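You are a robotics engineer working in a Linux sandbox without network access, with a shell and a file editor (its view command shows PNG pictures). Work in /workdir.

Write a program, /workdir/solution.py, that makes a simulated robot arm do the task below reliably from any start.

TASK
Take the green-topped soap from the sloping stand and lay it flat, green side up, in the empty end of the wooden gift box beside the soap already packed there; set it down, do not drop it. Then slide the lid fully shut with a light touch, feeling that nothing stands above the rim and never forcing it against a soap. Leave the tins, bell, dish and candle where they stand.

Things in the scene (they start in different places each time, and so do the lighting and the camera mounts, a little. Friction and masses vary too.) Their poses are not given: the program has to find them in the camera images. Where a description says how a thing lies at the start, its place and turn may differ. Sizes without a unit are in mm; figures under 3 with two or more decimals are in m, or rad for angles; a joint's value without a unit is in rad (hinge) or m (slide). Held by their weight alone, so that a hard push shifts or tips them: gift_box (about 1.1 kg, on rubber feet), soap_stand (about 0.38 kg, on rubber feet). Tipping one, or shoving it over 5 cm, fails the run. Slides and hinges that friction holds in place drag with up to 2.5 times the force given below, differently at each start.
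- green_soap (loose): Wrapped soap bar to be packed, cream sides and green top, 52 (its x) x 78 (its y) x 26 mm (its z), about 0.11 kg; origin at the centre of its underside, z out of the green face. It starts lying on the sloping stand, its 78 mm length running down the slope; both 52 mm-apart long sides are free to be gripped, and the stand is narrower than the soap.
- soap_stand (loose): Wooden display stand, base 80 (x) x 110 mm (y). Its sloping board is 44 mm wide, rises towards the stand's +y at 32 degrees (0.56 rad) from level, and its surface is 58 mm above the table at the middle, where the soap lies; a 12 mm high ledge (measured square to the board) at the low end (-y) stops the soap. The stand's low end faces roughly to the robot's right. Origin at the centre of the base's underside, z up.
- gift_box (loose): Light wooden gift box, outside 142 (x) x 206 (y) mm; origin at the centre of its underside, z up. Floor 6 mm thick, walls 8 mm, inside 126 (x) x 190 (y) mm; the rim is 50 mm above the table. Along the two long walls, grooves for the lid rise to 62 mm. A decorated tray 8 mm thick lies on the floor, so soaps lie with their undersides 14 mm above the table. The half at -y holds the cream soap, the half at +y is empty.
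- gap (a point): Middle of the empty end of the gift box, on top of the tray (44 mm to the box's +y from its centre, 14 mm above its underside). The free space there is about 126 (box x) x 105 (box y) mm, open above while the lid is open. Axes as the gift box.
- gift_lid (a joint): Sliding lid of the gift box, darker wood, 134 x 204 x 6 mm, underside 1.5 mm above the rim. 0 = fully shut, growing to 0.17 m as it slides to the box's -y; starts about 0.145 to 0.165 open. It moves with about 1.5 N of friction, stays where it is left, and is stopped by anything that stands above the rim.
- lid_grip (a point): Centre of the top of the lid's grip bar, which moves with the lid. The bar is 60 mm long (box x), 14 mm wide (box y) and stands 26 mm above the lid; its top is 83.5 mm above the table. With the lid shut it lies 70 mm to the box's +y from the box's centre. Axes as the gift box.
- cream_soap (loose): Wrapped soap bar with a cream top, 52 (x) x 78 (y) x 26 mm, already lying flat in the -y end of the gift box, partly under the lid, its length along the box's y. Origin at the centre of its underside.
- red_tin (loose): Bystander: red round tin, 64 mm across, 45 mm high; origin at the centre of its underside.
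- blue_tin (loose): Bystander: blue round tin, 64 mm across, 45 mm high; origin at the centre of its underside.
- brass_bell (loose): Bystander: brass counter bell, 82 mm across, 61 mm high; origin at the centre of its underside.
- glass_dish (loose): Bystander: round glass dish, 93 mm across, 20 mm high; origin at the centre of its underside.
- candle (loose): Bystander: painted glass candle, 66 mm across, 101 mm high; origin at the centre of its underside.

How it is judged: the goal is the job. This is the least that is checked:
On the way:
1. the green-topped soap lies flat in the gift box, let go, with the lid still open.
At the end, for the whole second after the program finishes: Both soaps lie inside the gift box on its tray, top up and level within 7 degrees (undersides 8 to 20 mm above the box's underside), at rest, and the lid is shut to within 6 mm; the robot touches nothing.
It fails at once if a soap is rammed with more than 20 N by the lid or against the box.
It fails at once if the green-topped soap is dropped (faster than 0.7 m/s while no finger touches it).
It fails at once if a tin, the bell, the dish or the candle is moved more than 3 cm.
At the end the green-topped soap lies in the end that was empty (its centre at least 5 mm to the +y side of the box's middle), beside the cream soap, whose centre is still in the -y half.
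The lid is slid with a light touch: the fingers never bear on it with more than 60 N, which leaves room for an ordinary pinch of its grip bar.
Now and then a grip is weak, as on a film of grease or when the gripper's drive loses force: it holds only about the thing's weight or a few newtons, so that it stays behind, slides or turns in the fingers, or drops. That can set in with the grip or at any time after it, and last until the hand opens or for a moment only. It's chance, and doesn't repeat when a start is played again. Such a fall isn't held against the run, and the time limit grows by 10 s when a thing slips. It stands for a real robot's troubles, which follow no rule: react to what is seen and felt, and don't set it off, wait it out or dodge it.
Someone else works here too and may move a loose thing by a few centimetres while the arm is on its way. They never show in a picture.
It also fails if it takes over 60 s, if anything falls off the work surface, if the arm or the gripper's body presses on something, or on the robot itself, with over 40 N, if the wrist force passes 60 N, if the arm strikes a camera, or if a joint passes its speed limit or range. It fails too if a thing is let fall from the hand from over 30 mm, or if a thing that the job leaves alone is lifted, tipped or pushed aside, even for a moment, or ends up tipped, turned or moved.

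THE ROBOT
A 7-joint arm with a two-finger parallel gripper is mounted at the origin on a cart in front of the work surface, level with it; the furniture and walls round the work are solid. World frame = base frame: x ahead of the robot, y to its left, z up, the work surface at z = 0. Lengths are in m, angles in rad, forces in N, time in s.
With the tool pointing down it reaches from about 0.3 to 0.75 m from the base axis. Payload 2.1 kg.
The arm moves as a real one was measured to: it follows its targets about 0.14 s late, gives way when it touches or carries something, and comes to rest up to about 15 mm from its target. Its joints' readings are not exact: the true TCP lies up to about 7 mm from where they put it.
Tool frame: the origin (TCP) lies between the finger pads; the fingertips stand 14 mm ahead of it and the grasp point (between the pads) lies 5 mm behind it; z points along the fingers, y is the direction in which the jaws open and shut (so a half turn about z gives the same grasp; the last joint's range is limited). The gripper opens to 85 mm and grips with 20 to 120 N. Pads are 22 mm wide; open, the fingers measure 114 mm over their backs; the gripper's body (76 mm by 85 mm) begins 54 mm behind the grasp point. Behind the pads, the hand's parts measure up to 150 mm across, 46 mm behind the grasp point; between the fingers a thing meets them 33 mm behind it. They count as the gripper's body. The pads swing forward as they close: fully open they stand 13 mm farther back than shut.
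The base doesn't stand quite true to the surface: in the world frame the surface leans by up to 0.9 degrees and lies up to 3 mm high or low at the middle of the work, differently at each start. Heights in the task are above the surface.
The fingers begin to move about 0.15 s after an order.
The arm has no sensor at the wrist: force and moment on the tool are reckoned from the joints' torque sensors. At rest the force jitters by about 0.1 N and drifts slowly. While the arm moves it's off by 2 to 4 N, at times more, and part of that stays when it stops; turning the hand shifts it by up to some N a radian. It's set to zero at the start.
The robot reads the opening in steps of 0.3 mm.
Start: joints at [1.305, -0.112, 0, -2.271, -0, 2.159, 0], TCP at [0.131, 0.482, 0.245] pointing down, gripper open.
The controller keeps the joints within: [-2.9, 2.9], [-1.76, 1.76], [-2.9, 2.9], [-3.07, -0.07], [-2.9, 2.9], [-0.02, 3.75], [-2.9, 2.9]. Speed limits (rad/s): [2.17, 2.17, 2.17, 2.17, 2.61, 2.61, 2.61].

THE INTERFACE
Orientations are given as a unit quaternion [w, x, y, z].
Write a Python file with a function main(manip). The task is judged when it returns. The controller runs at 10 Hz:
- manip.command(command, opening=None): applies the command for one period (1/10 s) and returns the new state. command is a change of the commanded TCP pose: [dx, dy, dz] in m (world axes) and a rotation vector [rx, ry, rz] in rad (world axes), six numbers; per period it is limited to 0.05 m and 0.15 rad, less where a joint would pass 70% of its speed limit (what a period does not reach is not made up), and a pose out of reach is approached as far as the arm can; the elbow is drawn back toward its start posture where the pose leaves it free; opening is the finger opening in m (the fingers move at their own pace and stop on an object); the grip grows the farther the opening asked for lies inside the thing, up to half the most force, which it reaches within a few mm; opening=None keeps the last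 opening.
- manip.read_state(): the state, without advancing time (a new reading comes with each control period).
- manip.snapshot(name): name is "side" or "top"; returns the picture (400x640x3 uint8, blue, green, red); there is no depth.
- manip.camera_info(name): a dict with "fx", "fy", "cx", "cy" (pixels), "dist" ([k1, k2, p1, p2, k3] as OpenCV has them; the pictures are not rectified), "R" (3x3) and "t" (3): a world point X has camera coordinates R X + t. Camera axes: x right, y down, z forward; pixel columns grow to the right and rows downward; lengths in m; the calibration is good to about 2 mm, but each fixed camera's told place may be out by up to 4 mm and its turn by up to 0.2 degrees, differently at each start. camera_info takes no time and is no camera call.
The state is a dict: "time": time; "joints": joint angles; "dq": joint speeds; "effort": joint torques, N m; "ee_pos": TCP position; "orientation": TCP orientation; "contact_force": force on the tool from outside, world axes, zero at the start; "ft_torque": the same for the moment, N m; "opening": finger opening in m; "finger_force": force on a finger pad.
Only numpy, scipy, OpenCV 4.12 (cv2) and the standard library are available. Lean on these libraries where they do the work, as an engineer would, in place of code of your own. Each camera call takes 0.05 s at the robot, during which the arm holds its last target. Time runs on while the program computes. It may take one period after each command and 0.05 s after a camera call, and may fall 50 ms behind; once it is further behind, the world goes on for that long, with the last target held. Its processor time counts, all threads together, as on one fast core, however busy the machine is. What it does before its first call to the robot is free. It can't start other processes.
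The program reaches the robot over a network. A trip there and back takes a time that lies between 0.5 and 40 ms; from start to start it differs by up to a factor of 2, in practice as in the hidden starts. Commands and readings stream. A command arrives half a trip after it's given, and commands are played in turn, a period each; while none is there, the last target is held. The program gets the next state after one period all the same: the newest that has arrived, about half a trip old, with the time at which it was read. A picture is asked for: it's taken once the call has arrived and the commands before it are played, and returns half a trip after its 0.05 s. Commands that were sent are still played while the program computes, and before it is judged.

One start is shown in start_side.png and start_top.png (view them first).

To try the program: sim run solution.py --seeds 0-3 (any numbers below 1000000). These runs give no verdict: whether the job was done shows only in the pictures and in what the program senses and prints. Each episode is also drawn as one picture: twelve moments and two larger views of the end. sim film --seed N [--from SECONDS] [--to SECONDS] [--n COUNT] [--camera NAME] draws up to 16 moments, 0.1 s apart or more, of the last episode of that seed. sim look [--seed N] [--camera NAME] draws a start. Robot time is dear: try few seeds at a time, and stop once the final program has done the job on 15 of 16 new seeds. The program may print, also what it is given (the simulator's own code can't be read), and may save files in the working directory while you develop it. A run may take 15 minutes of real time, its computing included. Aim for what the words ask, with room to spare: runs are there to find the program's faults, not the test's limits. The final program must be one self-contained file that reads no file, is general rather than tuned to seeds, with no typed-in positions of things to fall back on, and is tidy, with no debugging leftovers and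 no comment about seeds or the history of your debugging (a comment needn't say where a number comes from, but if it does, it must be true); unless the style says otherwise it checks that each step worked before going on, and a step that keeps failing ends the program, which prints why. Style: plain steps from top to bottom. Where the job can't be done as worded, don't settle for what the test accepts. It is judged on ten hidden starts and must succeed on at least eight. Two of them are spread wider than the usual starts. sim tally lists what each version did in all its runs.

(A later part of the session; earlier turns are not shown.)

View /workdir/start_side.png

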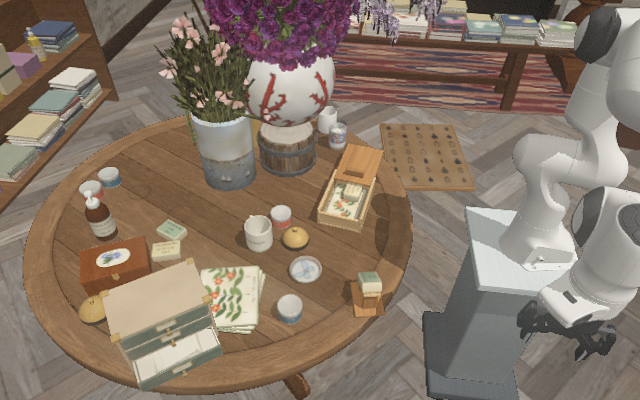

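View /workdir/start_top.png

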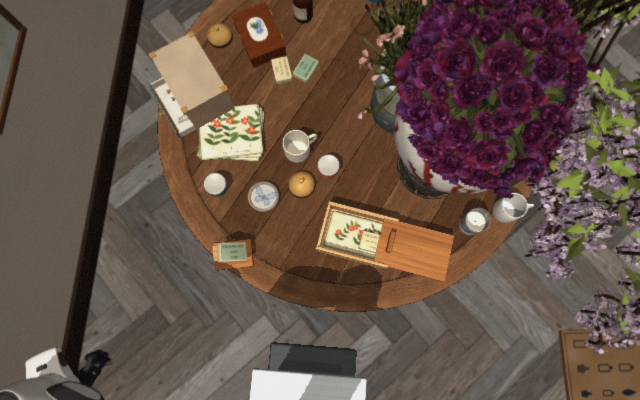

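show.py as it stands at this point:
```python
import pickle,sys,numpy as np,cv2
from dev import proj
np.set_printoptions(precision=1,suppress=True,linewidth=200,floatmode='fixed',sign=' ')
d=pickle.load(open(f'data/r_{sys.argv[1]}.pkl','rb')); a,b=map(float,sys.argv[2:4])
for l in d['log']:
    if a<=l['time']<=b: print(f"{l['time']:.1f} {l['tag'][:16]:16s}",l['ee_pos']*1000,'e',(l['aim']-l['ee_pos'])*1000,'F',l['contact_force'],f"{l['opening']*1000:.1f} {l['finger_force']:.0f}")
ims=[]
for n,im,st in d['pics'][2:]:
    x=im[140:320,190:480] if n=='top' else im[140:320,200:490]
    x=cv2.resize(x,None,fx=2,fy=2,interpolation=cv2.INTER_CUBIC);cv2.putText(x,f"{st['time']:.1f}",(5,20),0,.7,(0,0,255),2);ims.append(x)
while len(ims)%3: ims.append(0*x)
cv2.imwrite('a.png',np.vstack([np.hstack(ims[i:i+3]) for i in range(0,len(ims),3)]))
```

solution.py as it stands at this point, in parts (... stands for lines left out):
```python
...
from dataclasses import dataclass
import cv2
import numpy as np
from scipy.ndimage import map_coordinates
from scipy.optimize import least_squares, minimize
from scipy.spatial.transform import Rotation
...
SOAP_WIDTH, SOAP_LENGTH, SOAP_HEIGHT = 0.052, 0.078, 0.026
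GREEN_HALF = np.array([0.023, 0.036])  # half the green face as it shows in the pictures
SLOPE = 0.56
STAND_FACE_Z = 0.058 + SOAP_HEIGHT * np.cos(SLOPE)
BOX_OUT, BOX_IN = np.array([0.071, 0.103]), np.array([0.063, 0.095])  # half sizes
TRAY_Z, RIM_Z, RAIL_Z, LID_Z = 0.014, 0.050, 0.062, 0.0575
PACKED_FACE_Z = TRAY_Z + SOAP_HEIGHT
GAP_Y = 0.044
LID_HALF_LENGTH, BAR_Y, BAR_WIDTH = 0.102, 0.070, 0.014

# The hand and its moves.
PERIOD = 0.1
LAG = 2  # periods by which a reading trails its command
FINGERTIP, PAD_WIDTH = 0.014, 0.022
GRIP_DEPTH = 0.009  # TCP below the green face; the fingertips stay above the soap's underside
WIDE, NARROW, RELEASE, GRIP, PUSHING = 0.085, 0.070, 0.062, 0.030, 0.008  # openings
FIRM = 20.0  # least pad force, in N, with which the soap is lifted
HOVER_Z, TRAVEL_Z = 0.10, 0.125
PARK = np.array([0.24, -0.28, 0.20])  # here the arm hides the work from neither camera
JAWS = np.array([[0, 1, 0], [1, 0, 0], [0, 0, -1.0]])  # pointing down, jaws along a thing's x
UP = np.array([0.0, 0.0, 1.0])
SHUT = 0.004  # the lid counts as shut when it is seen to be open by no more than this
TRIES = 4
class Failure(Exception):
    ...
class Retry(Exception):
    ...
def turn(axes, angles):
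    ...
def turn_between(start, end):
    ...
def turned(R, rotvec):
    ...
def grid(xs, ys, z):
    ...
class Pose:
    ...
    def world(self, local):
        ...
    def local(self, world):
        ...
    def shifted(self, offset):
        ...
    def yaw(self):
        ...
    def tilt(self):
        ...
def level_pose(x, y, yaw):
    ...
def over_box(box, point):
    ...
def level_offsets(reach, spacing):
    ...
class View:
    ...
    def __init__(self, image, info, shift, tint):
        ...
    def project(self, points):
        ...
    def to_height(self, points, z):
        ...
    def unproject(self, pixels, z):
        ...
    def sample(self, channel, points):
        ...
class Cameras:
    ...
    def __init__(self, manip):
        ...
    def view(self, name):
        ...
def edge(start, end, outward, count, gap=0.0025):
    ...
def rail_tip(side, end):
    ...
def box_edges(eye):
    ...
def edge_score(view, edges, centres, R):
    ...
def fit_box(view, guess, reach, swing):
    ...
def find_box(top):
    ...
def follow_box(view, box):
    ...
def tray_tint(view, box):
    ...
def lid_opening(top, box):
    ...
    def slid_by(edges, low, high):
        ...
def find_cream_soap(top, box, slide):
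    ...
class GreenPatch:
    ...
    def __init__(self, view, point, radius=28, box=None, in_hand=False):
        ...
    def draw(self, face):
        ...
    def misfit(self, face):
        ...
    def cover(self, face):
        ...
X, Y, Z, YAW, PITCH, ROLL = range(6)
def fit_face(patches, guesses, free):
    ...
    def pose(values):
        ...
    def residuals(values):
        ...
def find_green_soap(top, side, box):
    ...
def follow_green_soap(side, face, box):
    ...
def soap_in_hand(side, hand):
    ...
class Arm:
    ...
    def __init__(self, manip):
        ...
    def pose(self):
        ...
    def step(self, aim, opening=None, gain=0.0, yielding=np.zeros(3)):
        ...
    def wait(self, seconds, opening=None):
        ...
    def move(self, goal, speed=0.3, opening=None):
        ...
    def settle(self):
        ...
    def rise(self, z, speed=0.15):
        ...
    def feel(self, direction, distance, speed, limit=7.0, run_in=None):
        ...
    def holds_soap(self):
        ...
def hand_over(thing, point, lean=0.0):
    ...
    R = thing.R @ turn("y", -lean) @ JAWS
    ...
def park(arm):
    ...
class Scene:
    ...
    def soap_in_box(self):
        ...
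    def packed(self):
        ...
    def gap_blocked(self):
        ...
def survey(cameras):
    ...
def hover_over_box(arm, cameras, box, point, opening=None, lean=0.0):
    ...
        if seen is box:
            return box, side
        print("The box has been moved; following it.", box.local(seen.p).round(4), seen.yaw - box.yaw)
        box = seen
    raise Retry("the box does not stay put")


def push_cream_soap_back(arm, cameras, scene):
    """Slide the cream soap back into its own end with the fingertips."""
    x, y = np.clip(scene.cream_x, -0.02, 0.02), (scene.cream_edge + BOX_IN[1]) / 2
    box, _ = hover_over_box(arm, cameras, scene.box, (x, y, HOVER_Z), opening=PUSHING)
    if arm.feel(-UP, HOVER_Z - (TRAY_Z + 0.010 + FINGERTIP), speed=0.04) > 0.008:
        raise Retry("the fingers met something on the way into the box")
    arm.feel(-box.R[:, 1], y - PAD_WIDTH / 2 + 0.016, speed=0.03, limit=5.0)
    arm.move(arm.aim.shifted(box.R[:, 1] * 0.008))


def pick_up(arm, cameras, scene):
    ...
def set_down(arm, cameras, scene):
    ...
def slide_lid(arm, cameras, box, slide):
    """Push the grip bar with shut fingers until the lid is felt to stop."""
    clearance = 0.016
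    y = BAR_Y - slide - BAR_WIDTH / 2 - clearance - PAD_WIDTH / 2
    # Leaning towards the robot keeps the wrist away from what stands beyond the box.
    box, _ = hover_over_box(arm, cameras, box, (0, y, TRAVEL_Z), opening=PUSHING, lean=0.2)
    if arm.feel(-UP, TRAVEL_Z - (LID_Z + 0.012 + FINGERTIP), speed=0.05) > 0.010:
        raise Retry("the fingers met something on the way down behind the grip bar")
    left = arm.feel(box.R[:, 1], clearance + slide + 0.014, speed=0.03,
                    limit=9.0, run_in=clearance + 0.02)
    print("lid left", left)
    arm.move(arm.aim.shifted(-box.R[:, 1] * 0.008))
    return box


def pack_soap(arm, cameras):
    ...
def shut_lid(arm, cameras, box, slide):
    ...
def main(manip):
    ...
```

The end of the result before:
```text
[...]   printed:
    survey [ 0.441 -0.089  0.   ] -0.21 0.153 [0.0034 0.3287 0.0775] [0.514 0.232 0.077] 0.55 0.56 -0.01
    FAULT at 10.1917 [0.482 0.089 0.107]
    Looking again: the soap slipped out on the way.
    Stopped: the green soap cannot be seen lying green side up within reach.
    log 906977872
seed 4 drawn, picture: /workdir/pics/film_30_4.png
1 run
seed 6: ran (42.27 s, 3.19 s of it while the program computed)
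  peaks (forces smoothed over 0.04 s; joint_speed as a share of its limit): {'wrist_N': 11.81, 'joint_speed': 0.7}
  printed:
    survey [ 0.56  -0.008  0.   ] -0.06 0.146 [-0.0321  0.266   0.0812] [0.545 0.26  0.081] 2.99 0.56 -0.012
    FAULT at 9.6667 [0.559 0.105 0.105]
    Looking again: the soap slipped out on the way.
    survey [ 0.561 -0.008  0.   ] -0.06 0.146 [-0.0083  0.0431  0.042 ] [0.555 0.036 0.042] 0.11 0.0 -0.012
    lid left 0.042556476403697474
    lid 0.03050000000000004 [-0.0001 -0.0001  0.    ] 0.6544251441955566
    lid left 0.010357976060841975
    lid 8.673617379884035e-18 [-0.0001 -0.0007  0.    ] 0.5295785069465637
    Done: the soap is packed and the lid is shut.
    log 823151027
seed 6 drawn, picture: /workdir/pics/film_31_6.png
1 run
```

```bash
cd /workdir; python3 show.py 823151027 20 27.5 | tail -32; python3 - <<'E'
import pickle,numpy as np
for l in pickle.load(open('/workdir/data/r_548743973.pkl','rb'))['log']:
    if np.linalg.norm(l['contact_force'])>8: print(l['time'],l['tag'],l['ee_pos'].round(3),l['contact_force'].round(1),l['opening'])
E
python3 show.py 548743973 19 22.5;  python3 show.py 906977872 0 0
```

View /workdir/a.png

```text
24.3 feel<slide_lid   [555.7 -19.7  80.3] e [ 4.4  4.1  3.2] F [-6.2 -2.3  7.0] 7.9 4
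24.4 feel<slide_lid   [555.8 -16.7  80.3] e [ 4.5  4.0  3.2] F [-6.4 -4.0  7.7] 7.9 3
24.5 feel<slide_lid   [555.9 -13.7  80.3] e [ 4.5  4.1  3.2] F [-5.5 -2.7  6.4] 7.9 3
24.6 feel<slide_lid   [556.1 -10.8  80.3] e [ 4.6  4.2  3.2] F [-4.7 -2.3  5.4] 7.9 3
24.7 feel<slide_lid   [556.2  -7.8  80.4] e [ 4.6  4.1  3.1] F [-5.4 -2.9  5.4] 7.9 2
24.8 feel<slide_lid   [556.4  -4.9  80.5] e [ 4.6  4.2  3.0] F [-4.9 -2.7  4.3] 7.9 2
24.9 feel<slide_lid   [556.8  -1.9  80.7] e [ 4.4  4.2  2.8] F [-1.1 -1.2  1.0] 7.9 0
25.0 feel<slide_lid   [ 557.7    2.7   81.2] e [ 3.7  2.6  2.3] F [-1.7 -0.8  0.7] 7.9 0
25.1 feel<slide_lid   [ 557.9    7.6   81.4] e [ 3.7  0.7  2.1] F [-1.1 -0.3  1.2] 7.9 0
25.2 feel<slide_lid   [ 557.9   11.7   81.4] e [ 3.9 -0.3  2.1] F [-1.2  0.1  1.5] 7.9 0
25.3 feel<slide_lid   [ 557.8   14.8   81.4] e [ 4.2 -0.5  2.1] F [-1.6  0.3  1.7] 7.9 0
25.4 feel<slide_lid   [ 557.9   16.0   81.4] e [ 4.3  1.3  2.1] F [-0.5 -1.2  0.9] 7.9 1
25.5 feel<slide_lid   [ 557.8   16.4   81.4] e [ 4.3  0.4  2.1] F [-0.5 -1.6  0.7] 7.9 1
25.6 move<slide_lid   [ 557.9   17.0   81.5] e [ 4.2 -1.0  2.0] F [ 0.1 -1.1  0.1] 7.9 1
25.7 move<slide_lid   [ 558.0   17.0   81.5] e [ 4.0 -3.0  2.0] F [-0.4 -0.5  0.0] 7.9 1
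25.8 move<slide_lid   [ 558.0   16.9   81.5] e [ 3.8 -5.4  2.0] F [-0.4  0.0  0.2] 7.9 0
25.9 move<slide_lid   [ 558.3   16.6   81.8] e [ 3.4 -7.1  1.7] F [-0.7  0.2  0.3] 7.9 0
26.0 move<slide_lid   [ 559.1   15.5   82.3] e [ 2.6 -6.7  1.2] F [-1.6 -0.1 -0.2] 7.9 0
26.1 move<rise        [ 559.8   14.0   82.8] e [ 1.8 -5.2  4.7] F [-1.6  0.8 -0.2] 7.9 0
26.2 move<rise        [ 561.1   12.8   83.7] e [ 0.5 -4.0 14.1] F [-1.6  1.0 -0.9] 7.9 0
26.3 move<rise        [ 564.0   12.3   86.1] e [-2.3 -3.5 24.6] F [-2.4 -0.1 -0.6] 7.9 0
26.4 move<rise        [ 566.8   12.2   90.9] e [-5.2 -3.4 30.1] F [-1.4 -0.1 -1.4] 7.9 0
26.5 move<rise        [ 569.1   11.9   99.6] e [-7.4 -3.2 25.4] F [-0.9  0.2 -1.0] 7.9 0
26.6 move<park        [ 570.0   11.7  109.7] e [-10.6  -4.9  15.8] F [-0.9  0.9  0.8] 7.9 0
26.7 move<park        [ 569.4   10.9  117.8] e [-16.5  -9.9   9.2] F [ 0.0  0.3  0.9] 7.9 0
26.8 move<park        [ 567.3    8.0  122.9] e [-25.1 -16.6   6.7] F [ 0.3  0.8  0.2] 7.9 0
26.9 move<park        [ 561.3    1.6  125.1] e [-33.6 -23.2   7.8] F [-0.6  1.6  0.7] 7.9 0
27.0 move<park        [550.8  -9.5 126.3] e [-41.0 -28.3  10.8] F [ 0.1  1.8  0.1] 7.9 0
27.1 move<park        [535.9 -25.5 128.3] e [-47.1 -31.2  13.7] F [ 0.3  1.2 -1.0] 7.9 0
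27.2 move<park        [517.1 -45.5 132.3] e [-51.6 -32.1  15.1] F [-0.6  1.3  0.6] 7.9 0
27.3 move<park        [494.6 -67.8 138.3] e [-54.3 -32.4  15.0] F [ 0.4  1.1  0.9] 7.9 0
27.4 move<park        [469.4 -90.8 145.6] e [-55.3 -32.8  13.8] F [-0.1  1.1 -0.4] 7.9 0
21.3417 wait<pick_up [0.47  0.101 0.017] [-2.7 -4.  19.7] 0.054873000000000005
21.7417 move<rise [0.471 0.101 0.018] [0.5 0.1 8.6] 0.051051000000000006
29.9417 feel<set_down [ 0.457 -0.047  0.032] [-2.   0.5  8. ] 0.051051000000000006
39.2333 feel<slide_lid [ 0.426 -0.182  0.082] [-4.7 -3.1  6.9] 0.007917
39.4333 feel<slide_lid [ 0.427 -0.176  0.082] [-3.6 -2.8  6.8] 0.007917
39.8333 feel<slide_lid [ 0.43  -0.164  0.082] [-4.  -3.   6.4] 0.007917
40.0333 feel<slide_lid [ 0.431 -0.158  0.082] [-5.  -2.4  7.3] 0.007917
40.2333 feel<slide_lid [ 0.432 -0.152  0.082] [-3.6 -2.9  6.7] 0.007917
40.3333 feel<slide_lid [ 0.433 -0.149  0.082] [-3.8 -3.8  6.4] 0.007917
40.4333 feel<slide_lid [ 0.433 -0.146  0.082] [-4.8 -3.7  6.1] 0.007917
40.5333 feel<slide_lid [ 0.434 -0.143  0.082] [-4.1 -4.1  6.6] 0.007917
40.6333 feel<slide_lid [ 0.435 -0.14   0.082] [-3.5 -2.4  7.1] 0.007917
40.7333 feel<slide_lid [ 0.435 -0.137  0.082] [-3.6 -3.3  6.4] 0.007917
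40.8333 feel<slide_lid [ 0.436 -0.134  0.082] [-3.4 -3.9  6.4] 0.007917
41.0333 feel<slide_lid [ 0.437 -0.128  0.082] [-4.3 -2.8  6.7] 0.007917
41.1333 feel<slide_lid [ 0.438 -0.125  0.082] [-4.5 -2.8  6.1] 0.007917
41.2333 feel<slide_lid [ 0.438 -0.122  0.082] [-4.  -3.6  6.1] 0.007917
41.6333 feel<slide_lid [ 0.441 -0.11   0.082] [-3.6 -4.2  7.1] 0.007917
41.7333 feel<slide_lid [ 0.442 -0.107  0.081] [-3.5 -3.5  6.6] 0.007917
41.9333 feel<slide_lid [ 0.443 -0.101  0.081] [-4.7 -3.   7.5] 0.007917
42.0333 feel<slide_lid [ 0.444 -0.098  0.081] [-5.3 -2.8  7.2] 0.007917
42.1333 feel<slide_lid [ 0.444 -0.095  0.081] [-4.9 -2.2  7.9] 0.007917
42.2333 feel<slide_lid [ 0.445 -0.092  0.081] [-3.8 -2.8  7.3] 0.007917
42.3333 feel<slide_lid [ 0.445 -0.089  0.081] [-3.2 -3.3  7.2] 0.007917
19.0 feel<pick_up     [ 472.2  101.0  111.4] e [ -1.8   0.2 -11.4] F [ 2.7 -1.8  1.2] 84.9 0
19.1 feel<pick_up     [ 472.6  101.2  105.7] e [ -2.2  -0.1 -10.7] F [ 3.2 -0.5  1.3] 84.9 0
19.2 feel<pick_up     [ 472.9  101.4  100.3] e [ -2.5  -0.2 -10.3] F [ 2.8 -0.3  0.7] 84.9 0
19.3 feel<pick_up     [ 473.2  101.5   95.1] e [ -2.8  -0.4 -10.1] F [ 3.0 -0.7  1.1] 84.9 0
19.4 feel<pick_up     [ 473.6  101.6   90.2] e [ -3.2  -0.5 -10.2] F [ 3.1 -0.7  1.2] 84.9 0
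19.5 feel<pick_up     [ 473.5  101.6   85.3] e [ -3.1  -0.4 -10.3] F [ 3.5  0.1  1.2] 84.9 0
19.6 feel<pick_up     [ 473.3  101.5   80.4] e [ -2.9  -0.3 -10.4] F [ 3.3  0.2  0.8] 84.9 0
19.7 feel<pick_up     [ 472.8  101.5   75.4] e [ -2.5  -0.3 -10.4] F [ 2.5 -0.8  0.7] 84.9 0
19.8 feel<pick_up     [ 472.4  101.4   70.5] e [ -2.0  -0.2 -10.5] F [ 3.0 -1.0  1.4] 84.9 0
19.9 feel<pick_up     [ 472.0  101.3   65.5] e [ -1.6  -0.1 -10.5] F [ 2.7  1.0  1.1] 84.9 0
20.0 feel<pick_up     [ 471.7  101.2   60.6] e [ -1.3  -0.0 -10.6] F [ 3.5 -1.6 -0.5] 84.9 0
20.1 feel<pick_up     [ 471.5  101.2   55.6] e [ -1.1  -0.0 -10.6] F [ 3.0  0.1  0.5] 84.9 0
20.2 feel<pick_up     [ 471.3  101.1   50.6] e [ -0.9   0.0 -10.6] F [ 3.2 -0.6  0.9] 84.9 0
20.3 feel<pick_up     [ 471.1  101.1   45.7] e [ -0.7   0.1 -10.7] F [ 3.5 -1.0  1.3] 84.9 0
20.4 feel<pick_up     [ 470.9  101.0   40.7] e [ -0.5   0.1 -10.7] F [ 4.7  0.7  0.9] 84.9 0
20.5 feel<pick_up     [ 470.5  101.0   35.6] e [ -0.1   0.1 -10.6] F [ 3.3 -1.1  1.1] 84.9 0
20.6 feel<pick_up     [ 470.1  100.9   30.6] e [  0.3   0.2 -10.6] F [ 2.9 -0.9  0.6] 84.9 0
20.7 feel<pick_up     [ 469.7  100.8   25.6] e [  0.7   0.3 -10.6] F [ 2.5 -1.1  0.9] 84.9 0
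20.8 wait<feel        [ 469.1  100.7   20.7] e [ 1.3  0.5 -3.8] F [ 3.8 -0.9  1.7] 84.9 0
20.9 wait<feel        [ 468.4  100.6   17.0] e [ 2.0  0.5 -0.0] F [ 2.4 -0.8  0.6] 84.9 0
21.0 wait<pick_up     [ 467.9  100.5   15.3] e [ 2.5  0.7  1.6] F [ 1.8 -0.1  0.5] 84.9 0
21.1 wait<pick_up     [ 468.0  100.5   15.2] e [ 2.4  0.7  1.7] F [ 1.4 -0.1  0.9] 82.7 0
21.2 wait<pick_up     [ 468.1  100.4   15.2] e [ 2.3  0.8  1.7] F [ 1.5 -0.0  2.1] 69.3 1
21.3 wait<pick_up     [ 470.4  101.5   16.6] e [-0.1 -0.3  0.3] F [-2.7 -4.0 19.7] 54.9 9
21.4 wait<pick_up     [ 470.9  101.3   18.2] e [-0.5 -0.1 -1.3] F [ 2.2 -0.3 -1.3] 51.1 63
21.5 wait<pick_up     [ 470.6  101.1   17.5] e [-0.2  0.1 -0.6] F [ 0.6  0.1  5.7] 51.1 66
21.6 wait<pick_up     [ 470.6  101.1   17.5] e [-0.2  0.0 -0.6] F [ 0.5  0.0  7.6] 51.1 67
21.7 move<rise        [ 470.6  101.1   17.5] e [-0.2  0.0  0.8] F [ 0.5  0.1  8.6] 51.1 67
21.8 move<rise        [ 470.6  101.1   17.5] e [-0.2  0.1  5.0] F [ 0.8  0.2  6.8] 51.1 66
21.9 move<rise        [ 470.6  101.1   17.6] e [-0.2  0.1 11.7] F [ 1.6  0.2  3.1] 51.1 65
22.0 move<rise        [ 470.7  101.1   17.7] e [-0.3  0.1 20.4] F [ 3.2  0.5 -0.9] 51.1 63
22.1 move<rise        [ 471.2  100.8   19.6] e [-0.8  0.4 29.0] F [ 2.4 -0.9 -1.9] 51.1 63
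22.2 move<rise        [ 472.0  100.5   25.6] e [-1.6  0.7 34.4] F [ 3.0 -0.0 -2.6] 51.1 63
22.3 move<rise        [ 473.5   99.9   36.3] e [-3.1  1.2 35.6] F [ 3.2 -0.5 -2.2] 51.1 63
22.4 move<rise        [ 474.8   99.3   50.4] e [-4.5  1.9 32.9] F [ 3.4 -0.5 -2.6] 51.1 63
```

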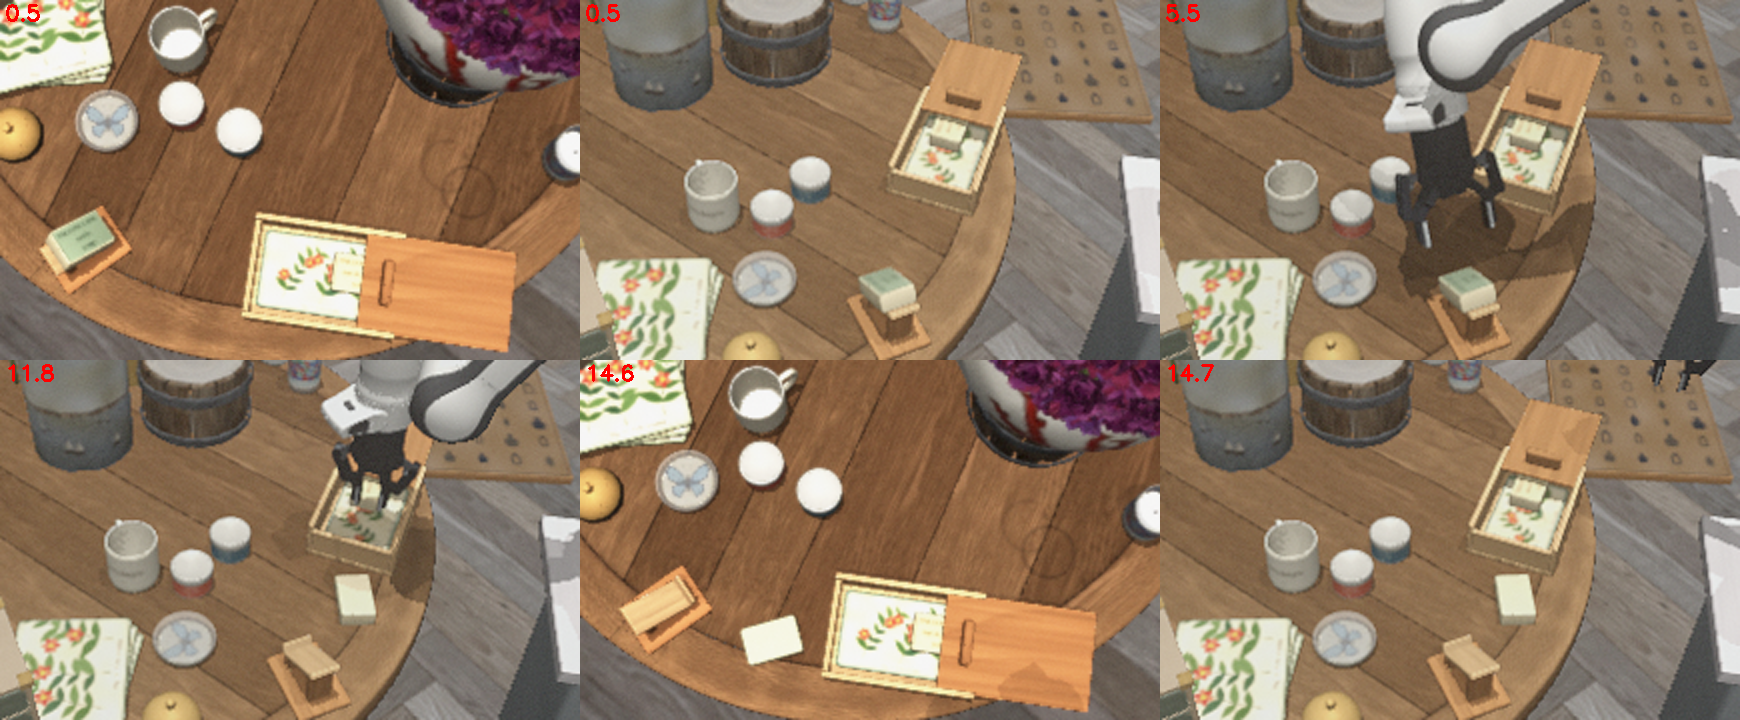

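```bash
cd /workdir; python3 - <<'E'
s=open('solution.py').read()
def rep(a,b):
    global s
    assert s.count(a)==1,a
    s=s.replace(a,b)
def between(a,b,new):
    global s
    i=s.index(a);j=s.index(b,i); s=s[:i]+new+s[j:]
rep("GRIP_DEPTH = 0.009","GRIP_DEPTH = 0.006")
rep('''def push_cream_soap_back''','''def fingertips_above(arm, surface_z, gap):
    """Feel for a surface with the shut fingertips, then hold them `gap` above it."""
    arm.feel(-UP, arm.aim.p[2] - (surface_z + FINGERTIP) + 0.008, speed=0.035)
    print("surface", round(arm.pose.p[2] - surface_z - FINGERTIP, 4))
    if arm.pose.p[2] > surface_z + FINGERTIP + 0.018:
        raise Retry("the fingertips met something on the way down")
    arm.rise(arm.aim.p[2] + gap)
    arm.settle()


def push_cream_soap_back''')
between("    if arm.feel(-UP, HOVER_Z - (TRAY_Z","    arm.feel(-box.R","    fingertips_above(arm, TRAY_Z, 0.009)\n")
between("    if arm.feel(-UP, TRAVEL_Z - (LID_Z","    left = arm.feel(box.R","    fingertips_above(arm, LID_Z, 0.011)\n")
open('solution.py','w').write(s)
E
cat solution.py rec.txt > trial.py; sim run trial.py --seeds 6;  sim run trial.py --seeds 72; sim run trial.py --seeds 20
```

```text
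seed 6: ran (40.6 s, 2.89 s of it while the program computed)
  peaks (forces smoothed over 0.04 s; joint_speed as a share of its limit): {'wrist_N': 12.7, 'joint_speed': 0.7}
  printed:
    survey [ 0.561 -0.008  0.   ] -0.06 0.146 [-0.0323  0.266   0.0811] [0.545 0.26  0.081] 2.99 0.56 -0.012
    in hand [-0.0032  0.0007  0.    ] 0.98
    touch -0.0004 0.013654418312077449
    survey [ 0.561 -0.008  0.   ] -0.06 0.146 [0.0012 0.0455 0.0414] [0.565 0.038 0.041] -0.05 0.0 -0.012
    surface 0.0085
    lid left 0.010481896315056916
    lid 0.0005000000000000091 [-0.0002 -0.0007  0.    ] 0.5361617803573608
    Done: the soap is packed and the lid is shut.
    log 134979160
seed 6 drawn, picture: /workdir/pics/film_32_6.png
1 run
seed 72: ran (57.58 s, 3.83 s of it while the program computed)
  peaks (forces smoothed over 0.04 s; joint_speed as a share of its limit): {'wrist_N': 11.04, 'joint_speed': 0.41}
  printed:
    survey [ 0.593 -0.096  0.   ] -0.19 0.159 [-0.0604  0.2421  0.0795] [0.579 0.153 0.079] 3.11 0.56 0.024
    The cream soap lies in the way; sliding it back into its own end.
    surface 0.0035
    survey [ 0.593 -0.096  0.   ] -0.19 0.1585 [-0.0603  0.2421  0.0797] [0.579 0.153 0.08 ] 3.12 0.56 -0.01
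    in hand [0.0006 0.0031 0.    ] 0.99
    touch 0.0028 0.01683685019645651
    survey [ 0.593 -0.096  0.   ] -0.19 0.159 [-0.0021  0.0443  0.0406] [ 0.599 -0.052  0.041] 2.97 0.0 -0.014
    surface 0.0063
    lid left 0.01119654441564702
    lid -0.000999999999999994 [ 0.0004 -0.0023  0.    ] 0.4582568407058716
    Done: the soap is packed and the lid is shut.
    log 832660083
seed 72 drawn, picture: /workdir/pics/film_33_72.png
1 run
seed 20: ran (41.58 s, 3.02 s of it while the program computed)
  peaks (forces smoothed over 0.04 s; joint_speed as a share of its limit): {'wrist_N': 15.0, 'joint_speed': 0.59}
  printed:
    survey [ 0.498 -0.072  0.   ] 0.01 0.1525 [-0.0346  0.2596  0.0777] [0.46  0.187 0.078] 0.28 0.56 -0.013
    in hand [-0.0025  0.0013  0.    ] 0.98
    touch 0.003 0.01705812237385495
    survey [ 0.497 -0.072  0.   ] 0.01 0.1515 [0.0012 0.0425 0.0404] [ 0.498 -0.03   0.04 ] 0.05 0.0 -0.013
    surface 0.0063
    lid left 0.0
    lid 1.0408340855860843e-17 [-0.0007  0.0069  0.    ] 0.4352376163005829
    Done: the soap is packed and the lid is shut.
    log 650055794
seed 20 drawn, picture: /workdir/pics/film_34_20.png
1 run
```

```bash
cd /workdir; cat > tb.py <<'E'
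import pickle,sys,itertools
for k in sys.argv[1:]:
    L=pickle.load(open(f'data/r_{k}.pkl','rb'))['log'];t=0;o=[]
    for tag,g in itertools.groupby(L,lambda l:l['tag']):
        g=list(g);gap=g[0]['time']-t-.1
        if gap>.15:o.append(f"[look {gap:.1f}]")
        o.append(f"{tag[:13]} {g[-1]['time']-g[0]['time']+.1:.1f}");t=g[-1]['time']
    print(k,', '.join(o),'\n')
E
python3 tb.py 134979160 832660083 650055794; python3 show.py 650055794 25 38 | awk '!/feel<slide/ || NR%5==0' | head -70;python3 show.py 650055794 35.8 37.6
```

```text
134979160 [look 1.1], move<pick_up 2.3, settle<pick_u 2.0, [look 0.2], feel<pick_up 1.8, wait<feel 0.2, wait<pick_up 0.7, move<rise 0.6, wait<pick_up 0.2, move<hover_ov 1.3, settle<hover_ 1.3, [look 0.8], move<set_down 0.5, settle<set_do 0.3, feel<set_down 2.8, wait<set_down 0.7, move<rise 1.5, move<park 1.9, wait<park 0.2, [look 0.5], move<hover_ov 1.9, settle<hover_ 2.0, [look 0.8], feel<fingerti 1.8, move<rise 0.5, settle<finger 2.0, feel<slide_li 5.9, move<slide_li 0.5, move<rise 0.5, move<park 2.0, wait<park 0.2 

832660083 [look 1.2], move<hover_ov 3.7, settle<hover_ 2.0, [look 0.6], feel<fingerti 2.7, move<rise 0.5, settle<finger 1.9, feel<push_cre 2.1, wait<feel 0.2, move<push_cre 0.5, move<rise 0.9, move<park 1.6, wait<park 0.2, [look 0.6], move<pick_up 2.5, settle<pick_u 2.0, feel<pick_up 1.7, wait<feel 0.2, wait<pick_up 0.7, move<rise 0.6, wait<pick_up 0.2, move<hover_ov 1.3, settle<hover_ 0.8, [look 0.5], move<set_down 0.5, settle<set_do 0.3, feel<set_down 2.7, wait<set_down 0.7, move<rise 1.5, move<park 1.7, wait<park 0.2, [look 0.7], move<hover_ov 1.9, settle<hover_ 2.0, [look 0.7], feel<fingerti 1.8, move<rise 0.5, settle<finger 2.0, feel<slide_li 6.3, move<slide_li 0.5, move<rise 0.5, move<park 1.8, wait<park 0.2 

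650055794 [look 1.2], move<pick_up 2.6, settle<pick_u 1.8, feel<pick_up 1.7, wait<feel 0.2, wait<pick_up 0.7, move<rise 0.6, wait<pick_up 0.2, move<hover_ov 1.5, settle<hover_ 1.8, [look 1.0], move<set_down 0.5, settle<set_do 0.3, feel<set_down 2.7, wait<set_down 0.7, move<rise 1.5, move<park 1.8, wait<park 0.2, [look 0.6], move<hover_ov 1.5, settle<hover_ 2.0, [look 0.8], feel<fingerti 1.9, move<rise 0.5, settle<finger 2.0, feel<slide_li 6.4, wait<feel 0.2, move<slide_li 0.5, move<rise 0.5, move<park 1.9, wait<park 0.2 

25.1 settle<hover_ove [ 502.0 -188.7  124.3] e [-3.0  0.9  0.7] F [-2.6 -0.7 -1.4] 7.9 0
25.2 settle<hover_ove [ 501.4 -188.5  124.6] e [-2.4  0.7  0.4] F [-2.1  0.1 -1.1] 7.9 0
26.0 feel<fingertips_ [ 499.8 -187.9  125.1] e [-0.8  0.1 -3.6] F [-1.3 -0.4 -0.8] 7.9 0
26.1 feel<fingertips_ [ 499.4 -187.7  124.6] e [-0.4 -0.1 -6.6] F [-1.5 -0.7 -0.2] 7.9 0
26.2 feel<fingertips_ [ 498.6 -187.2  123.5] e [ 0.4 -0.6 -9.0] F [-1.8 -1.2  0.3] 7.9 0
26.3 feel<fingertips_ [ 497.3 -186.6  121.9] e [  1.7  -1.3 -10.9] F [-0.2 -0.1  0.5] 7.9 0
26.4 feel<fingertips_ [ 496.0 -185.9  120.3] e [  3.0  -1.9 -12.8] F [-1.1  0.0  1.2] 7.9 0
26.5 feel<fingertips_ [ 495.0 -185.5  118.7] e [  4.0  -2.3 -14.7] F [-1.2  0.1  0.4] 7.9 0
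26.6 feel<fingertips_ [ 494.6 -185.4  116.4] e [  4.5  -2.4 -15.9] F [-1.4 -0.2  1.6] 7.9 0
26.7 feel<fingertips_ [ 494.6 -185.6  113.5] e [  4.4  -2.2 -16.5] F [-1.0  0.3  1.2] 7.9 0
26.8 feel<fingertips_ [ 494.6 -185.7  109.7] e [  4.4  -2.1 -16.2] F [-1.5 -0.7  1.4] 7.9 0
26.9 feel<fingertips_ [ 494.5 -185.8  105.6] e [  4.6  -2.0 -15.6] F [-2.6 -0.2  0.9] 7.9 0
27.0 feel<fingertips_ [ 494.4 -185.9  101.6] e [  4.6  -1.9 -15.1] F [-2.0 -0.1 -0.1] 7.9 0
27.1 feel<fingertips_ [ 494.3 -185.9   97.8] e [  4.7  -1.9 -14.8] F [-1.6 -0.4  0.3] 7.9 0
27.2 feel<fingertips_ [ 494.2 -185.9   94.2] e [  4.8  -1.9 -14.7] F [-2.2  0.8  0.8] 7.9 0
27.3 feel<fingertips_ [ 494.1 -185.9   90.8] e [  4.9  -1.9 -14.8] F [-1.7 -0.1  1.5] 7.9 0
27.4 feel<fingertips_ [ 494.1 -186.0   87.3] e [  4.9  -1.8 -14.8] F [-2.2  0.0  0.6] 7.9 0
27.5 feel<fingertips_ [ 494.2 -186.0   83.9] e [  4.8  -1.8 -14.9] F [-1.8  0.1  0.8] 7.9 0
27.6 feel<fingertips_ [ 494.7 -186.2   80.6] e [  4.3  -1.6 -15.1] F [-1.5  0.6  0.3] 7.9 0
27.7 feel<fingertips_ [ 495.5 -186.5   77.6] e [  3.5  -1.3 -15.6] F [-9.8  4.3 16.6] 7.9 9
27.8 feel<fingertips_ [ 495.6 -186.6   77.8] e [ 3.4 -1.2 -1.2] F [-10.2   5.2  11.9] 7.9 6
27.9 move<rise        [ 496.0 -186.9   78.5] e [ 3.0 -1.0 -0.8] F [-2.3  1.4 -0.4] 7.9 0
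28.0 move<rise        [ 498.4 -187.8   80.3] e [ 0.6 -0.0  0.1] F [-2.0  0.3  0.2] 7.9 0
28.1 move<rise        [ 500.3 -188.5   81.7] e [-1.3  0.7  2.1] F [-1.3  0.3  0.2] 7.9 0
28.2 move<rise        [ 501.6 -189.0   82.8] e [-2.6  1.2  3.8] F [-0.9  0.9  0.3] 7.9 0
28.3 move<rise        [ 502.6 -189.3   83.5] e [-3.6  1.5  4.1] F [-0.6  0.2  0.6] 7.9 0
28.4 settle<fingertip [ 503.1 -189.2   84.0] e [-4.1  1.4  3.6] F [-1.0  0.9  0.8] 7.9 0
28.5 settle<fingertip [ 503.0 -189.0   84.1] e [-3.9  1.2  3.5] F [-1.0  1.3  0.6] 7.9 0
28.6 settle<fingertip [ 502.5 -188.7   83.9] e [-3.5  0.9  3.7] F [-1.3  1.1 -0.2] 7.9 0
28.7 settle<fingertip [ 502.2 -188.5   83.8] e [-3.2  0.7  3.8] F [-1.5  0.9  0.5] 7.9 0
28.8 settle<fingertip [ 502.0 -188.3   83.7] e [-3.0  0.5  3.9] F [-1.5  1.3  0.2] 7.9 0
28.9 settle<fingertip [ 501.8 -188.2   83.7] e [-2.8  0.4  3.9] F [-1.3  1.2  0.4] 7.9 0
29.0 settle<fingertip [ 501.7 -188.0   84.2] e [-2.7  0.2  3.4] F [-1.6  0.9  0.5] 7.9 0
29.1 settle<fingertip [ 501.7 -187.9   85.1] e [-2.7  0.1  2.5] F [-1.5  1.4 -0.0] 7.9 0
29.2 settle<fingertip [ 501.8 -187.8   86.2] e [-2.8  0.0  1.4] F [-1.9  0.5 -0.4] 7.9 0
29.3 settle<fingertip [ 501.9 -187.7   87.1] e [-2.8 -0.1  0.5] F [-2.6  0.2 -0.3] 7.9 0
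29.4 settle<fingertip [ 501.9 -187.8   87.7] e [-2.9 -0.0 -0.1] F [-2.6  0.5 -0.4] 7.9 0
29.5 settle<fingertip [ 501.9 -187.9   88.0] e [-2.8  0.1 -0.4] F [-2.4  0.3 -0.4] 7.9 0
29.6 settle<fingertip [ 501.7 -188.1   88.0] e [-2.7  0.2 -0.4] F [-2.3  0.3 -0.2] 7.9 0
29.7 settle<fingertip [ 501.6 -188.2   88.0] e [-2.6  0.4 -0.4] F [-2.0  0.2  0.1] 7.9 0
29.8 settle<fingertip [ 501.6 -188.3   87.9] e [-2.6  0.5 -0.4] F [-2.0  0.2  0.4] 7.9 0
29.9 settle<fingertip [ 501.6 -188.3   88.0] e [-2.6  0.5 -0.4] F [-2.2  0.1  0.5] 7.9 0
30.0 settle<fingertip [ 501.5 -188.3   87.9] e [-2.5  0.5 -0.3] F [-2.3  0.4  0.5] 7.9 0
30.1 settle<fingertip [ 501.4 -188.2   87.8] e [-2.4  0.4 -0.2] F [-2.4 -0.2  0.4] 7.9 0
30.2 settle<fingertip [ 501.0 -188.2   87.6] e [-2.0  0.4 -0.0] F [-2.6 -0.2  0.1] 7.9 0
30.3 settle<fingertip [ 500.4 -188.1   87.4] e [-1.4  0.3  0.2] F [-2.4  0.0  0.2] 7.9 0
30.7 feel<slide_lid   [ 498.0 -184.4   87.3] e [ 0.8  8.6  0.3] F [-3.5 -0.7 -0.2] 7.9 0
31.2 feel<slide_lid   [ 496.6 -169.6   87.6] e [ 2.1  8.8 -0.0] F [-2.3 -1.5  0.0] 7.9 0
31.7 feel<slide_lid   [ 496.3 -161.9   87.6] e [  2.1  16.1   0.0] F [-0.9 -5.2 -0.9] 7.9 2
32.2 feel<slide_lid   [ 496.2 -146.3   87.4] e [  2.0  15.5   0.2] F [-0.9 -4.3 -1.0] 7.9 2
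32.7 feel<slide_lid   [ 496.0 -131.2   87.3] e [  2.0  15.4   0.3] F [-1.2 -3.7 -1.4] 7.9 2
33.2 feel<slide_lid   [ 495.8 -116.1   87.1] e [  2.0  15.3   0.5] F [-1.0 -3.5 -1.5] 7.9 2
33.7 feel<slide_lid   [ 495.7 -101.0   86.9] e [  1.9  15.2   0.6] F [-0.7 -5.7 -0.9] 7.9 2
34.2 feel<slide_lid   [495.5 -85.9  86.8] e [  1.9  15.1   0.8] F [-1.3 -4.7 -2.0] 7.9 2
34.7 feel<slide_lid   [495.3 -70.8  86.7] e [  1.8  15.0   0.9] F [-1.1 -4.2 -1.7] 7.9 2
35.2 feel<slide_lid   [495.1 -55.7  86.5] e [  1.8  14.9   1.1] F [-0.4 -4.7 -1.8] 7.9 2
35.7 feel<slide_lid   [495.0 -40.5  86.4] e [  1.8  14.7   1.2] F [ 0.8 -5.0 -2.2] 7.9 2
36.2 feel<slide_lid   [494.8 -25.3  86.2] e [  1.8  14.5   1.4] F [ 0.1 -4.3 -1.5] 7.9 2
36.7 feel<slide_lid   [494.3 -12.0  86.1] e [  2.0  16.2   1.5] F [-1.7 -5.8 -1.7] 7.9 3
36.8 wait<feel        [494.2 -10.5  86.2] e [ 2.3  4.2  1.4] F [-1.4 -6.0 -1.0] 7.9 3
36.9 wait<feel        [493.9  -8.9  86.1] e [ 2.5  2.6  1.5] F [-1.0 -4.7 -1.5] 7.9 3
37.0 move<slide_lid   [493.8  -7.8  86.1] e [ 2.7  0.8  1.5] F [-1.2 -5.1 -1.5] 7.9 3
37.1 move<slide_lid   [493.8  -7.5  86.1] e [ 2.7 -1.5  1.5] F [-1.5 -5.2 -1.3] 7.9 3
37.2 move<slide_lid   [493.8  -7.5  86.1] e [ 2.7 -4.0  1.5] F [-1.6 -4.7 -2.1] 7.9 2
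37.3 move<slide_lid   [493.8  -7.6  86.2] e [ 2.8 -6.0  1.4] F [-1.7 -3.4 -2.0] 7.9 2
37.4 move<slide_lid   [493.8  -7.7  86.2] e [ 2.8 -6.7  1.4] F [-1.7 -2.7 -1.5] 7.9 1
37.5 move<rise        [493.8  -7.7  86.3] e [ 2.8 -6.7  4.9] F [-1.7 -2.1 -2.3] 7.9 1
37.6 move<rise        [494.2  -7.7  87.2] e [ 2.4 -6.7 13.3] F [-3.2 -1.9 -1.8] 7.9 1
37.7 move<rise        [496.3  -7.6  91.6] e [ 0.3 -6.7 20.5] F [-3.0  0.4 -1.4] 7.9 0
37.8 move<rise        [498.3  -7.5 100.0] e [-1.8 -6.8 21.4] F [-2.4 -0.8 -2.0] 7.9 0
35.8 feel<slide_lid   [494.9 -37.5  86.3] e [  1.8  14.6   1.3] F [ 0.1 -4.5 -1.0] 7.9 2
35.9 feel<slide_lid   [494.9 -34.4  86.3] e [  1.8  14.6   1.3] F [-0.2 -3.9 -1.4] 7.9 2
36.0 feel<slide_lid   [494.9 -31.4  86.3] e [  1.8  14.6   1.3] F [-0.1 -4.2 -2.9] 7.9 2
36.1 feel<slide_lid   [494.8 -28.3  86.3] e [  1.8  14.5   1.3] F [-0.4 -4.6 -2.3] 7.9 2
36.2 feel<slide_lid   [494.8 -25.3  86.2] e [  1.8  14.5   1.4] F [ 0.1 -4.3 -1.5] 7.9 2
36.3 feel<slide_lid   [494.7 -22.3  86.2] e [  1.8  14.5   1.4] F [ 0.4 -4.5 -1.6] 7.9 2
36.4 feel<slide_lid   [494.7 -19.2  86.2] e [  1.8  14.4   1.4] F [-1.4 -4.3 -2.5] 7.9 2
36.5 feel<slide_lid   [494.6 -16.2  86.2] e [  1.8  14.4   1.4] F [-0.6 -4.3 -1.1] 7.9 2
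36.6 feel<slide_lid   [494.6 -13.5  86.2] e [  1.8  14.6   1.4] F [-0.9 -5.3 -0.9] 7.9 2
36.7 feel<slide_lid   [494.3 -12.0  86.1] e [  2.0  16.2   1.5] F [-1.7 -5.8 -1.7] 7.9 3
36.8 wait<feel        [494.2 -10.5  86.2] e [ 2.3  4.2  1.4] F [-1.4 -6.0 -1.0] 7.9 3
36.9 wait<feel        [493.9  -8.9  86.1] e [ 2.5  2.6  1.5] F [-1.0 -4.7 -1.5] 7.9 3
37.0 move<slide_lid   [493.8  -7.8  86.1] e [ 2.7  0.8  1.5] F [-1.2 -5.1 -1.5] 7.9 3
37.1 move<slide_lid   [493.8  -7.5  86.1] e [ 2.7 -1.5  1.5] F [-1.5 -5.2 -1.3] 7.9 3
37.2 move<slide_lid   [493.8  -7.5  86.1] e [ 2.7 -4.0  1.5] F [-1.6 -4.7 -2.1] 7.9 2
37.3 move<slide_lid   [493.8  -7.6  86.2] e [ 2.8 -6.0  1.4] F [-1.7 -3.4 -2.0] 7.9 2
37.4 move<slide_lid   [493.8  -7.7  86.2] e [ 2.8 -6.7  1.4] F [-1.7 -2.7 -1.5] 7.9 1
37.5 move<rise        [493.8  -7.7  86.3] e [ 2.8 -6.7  4.9] F [-1.7 -2.1 -2.3] 7.9 1
```

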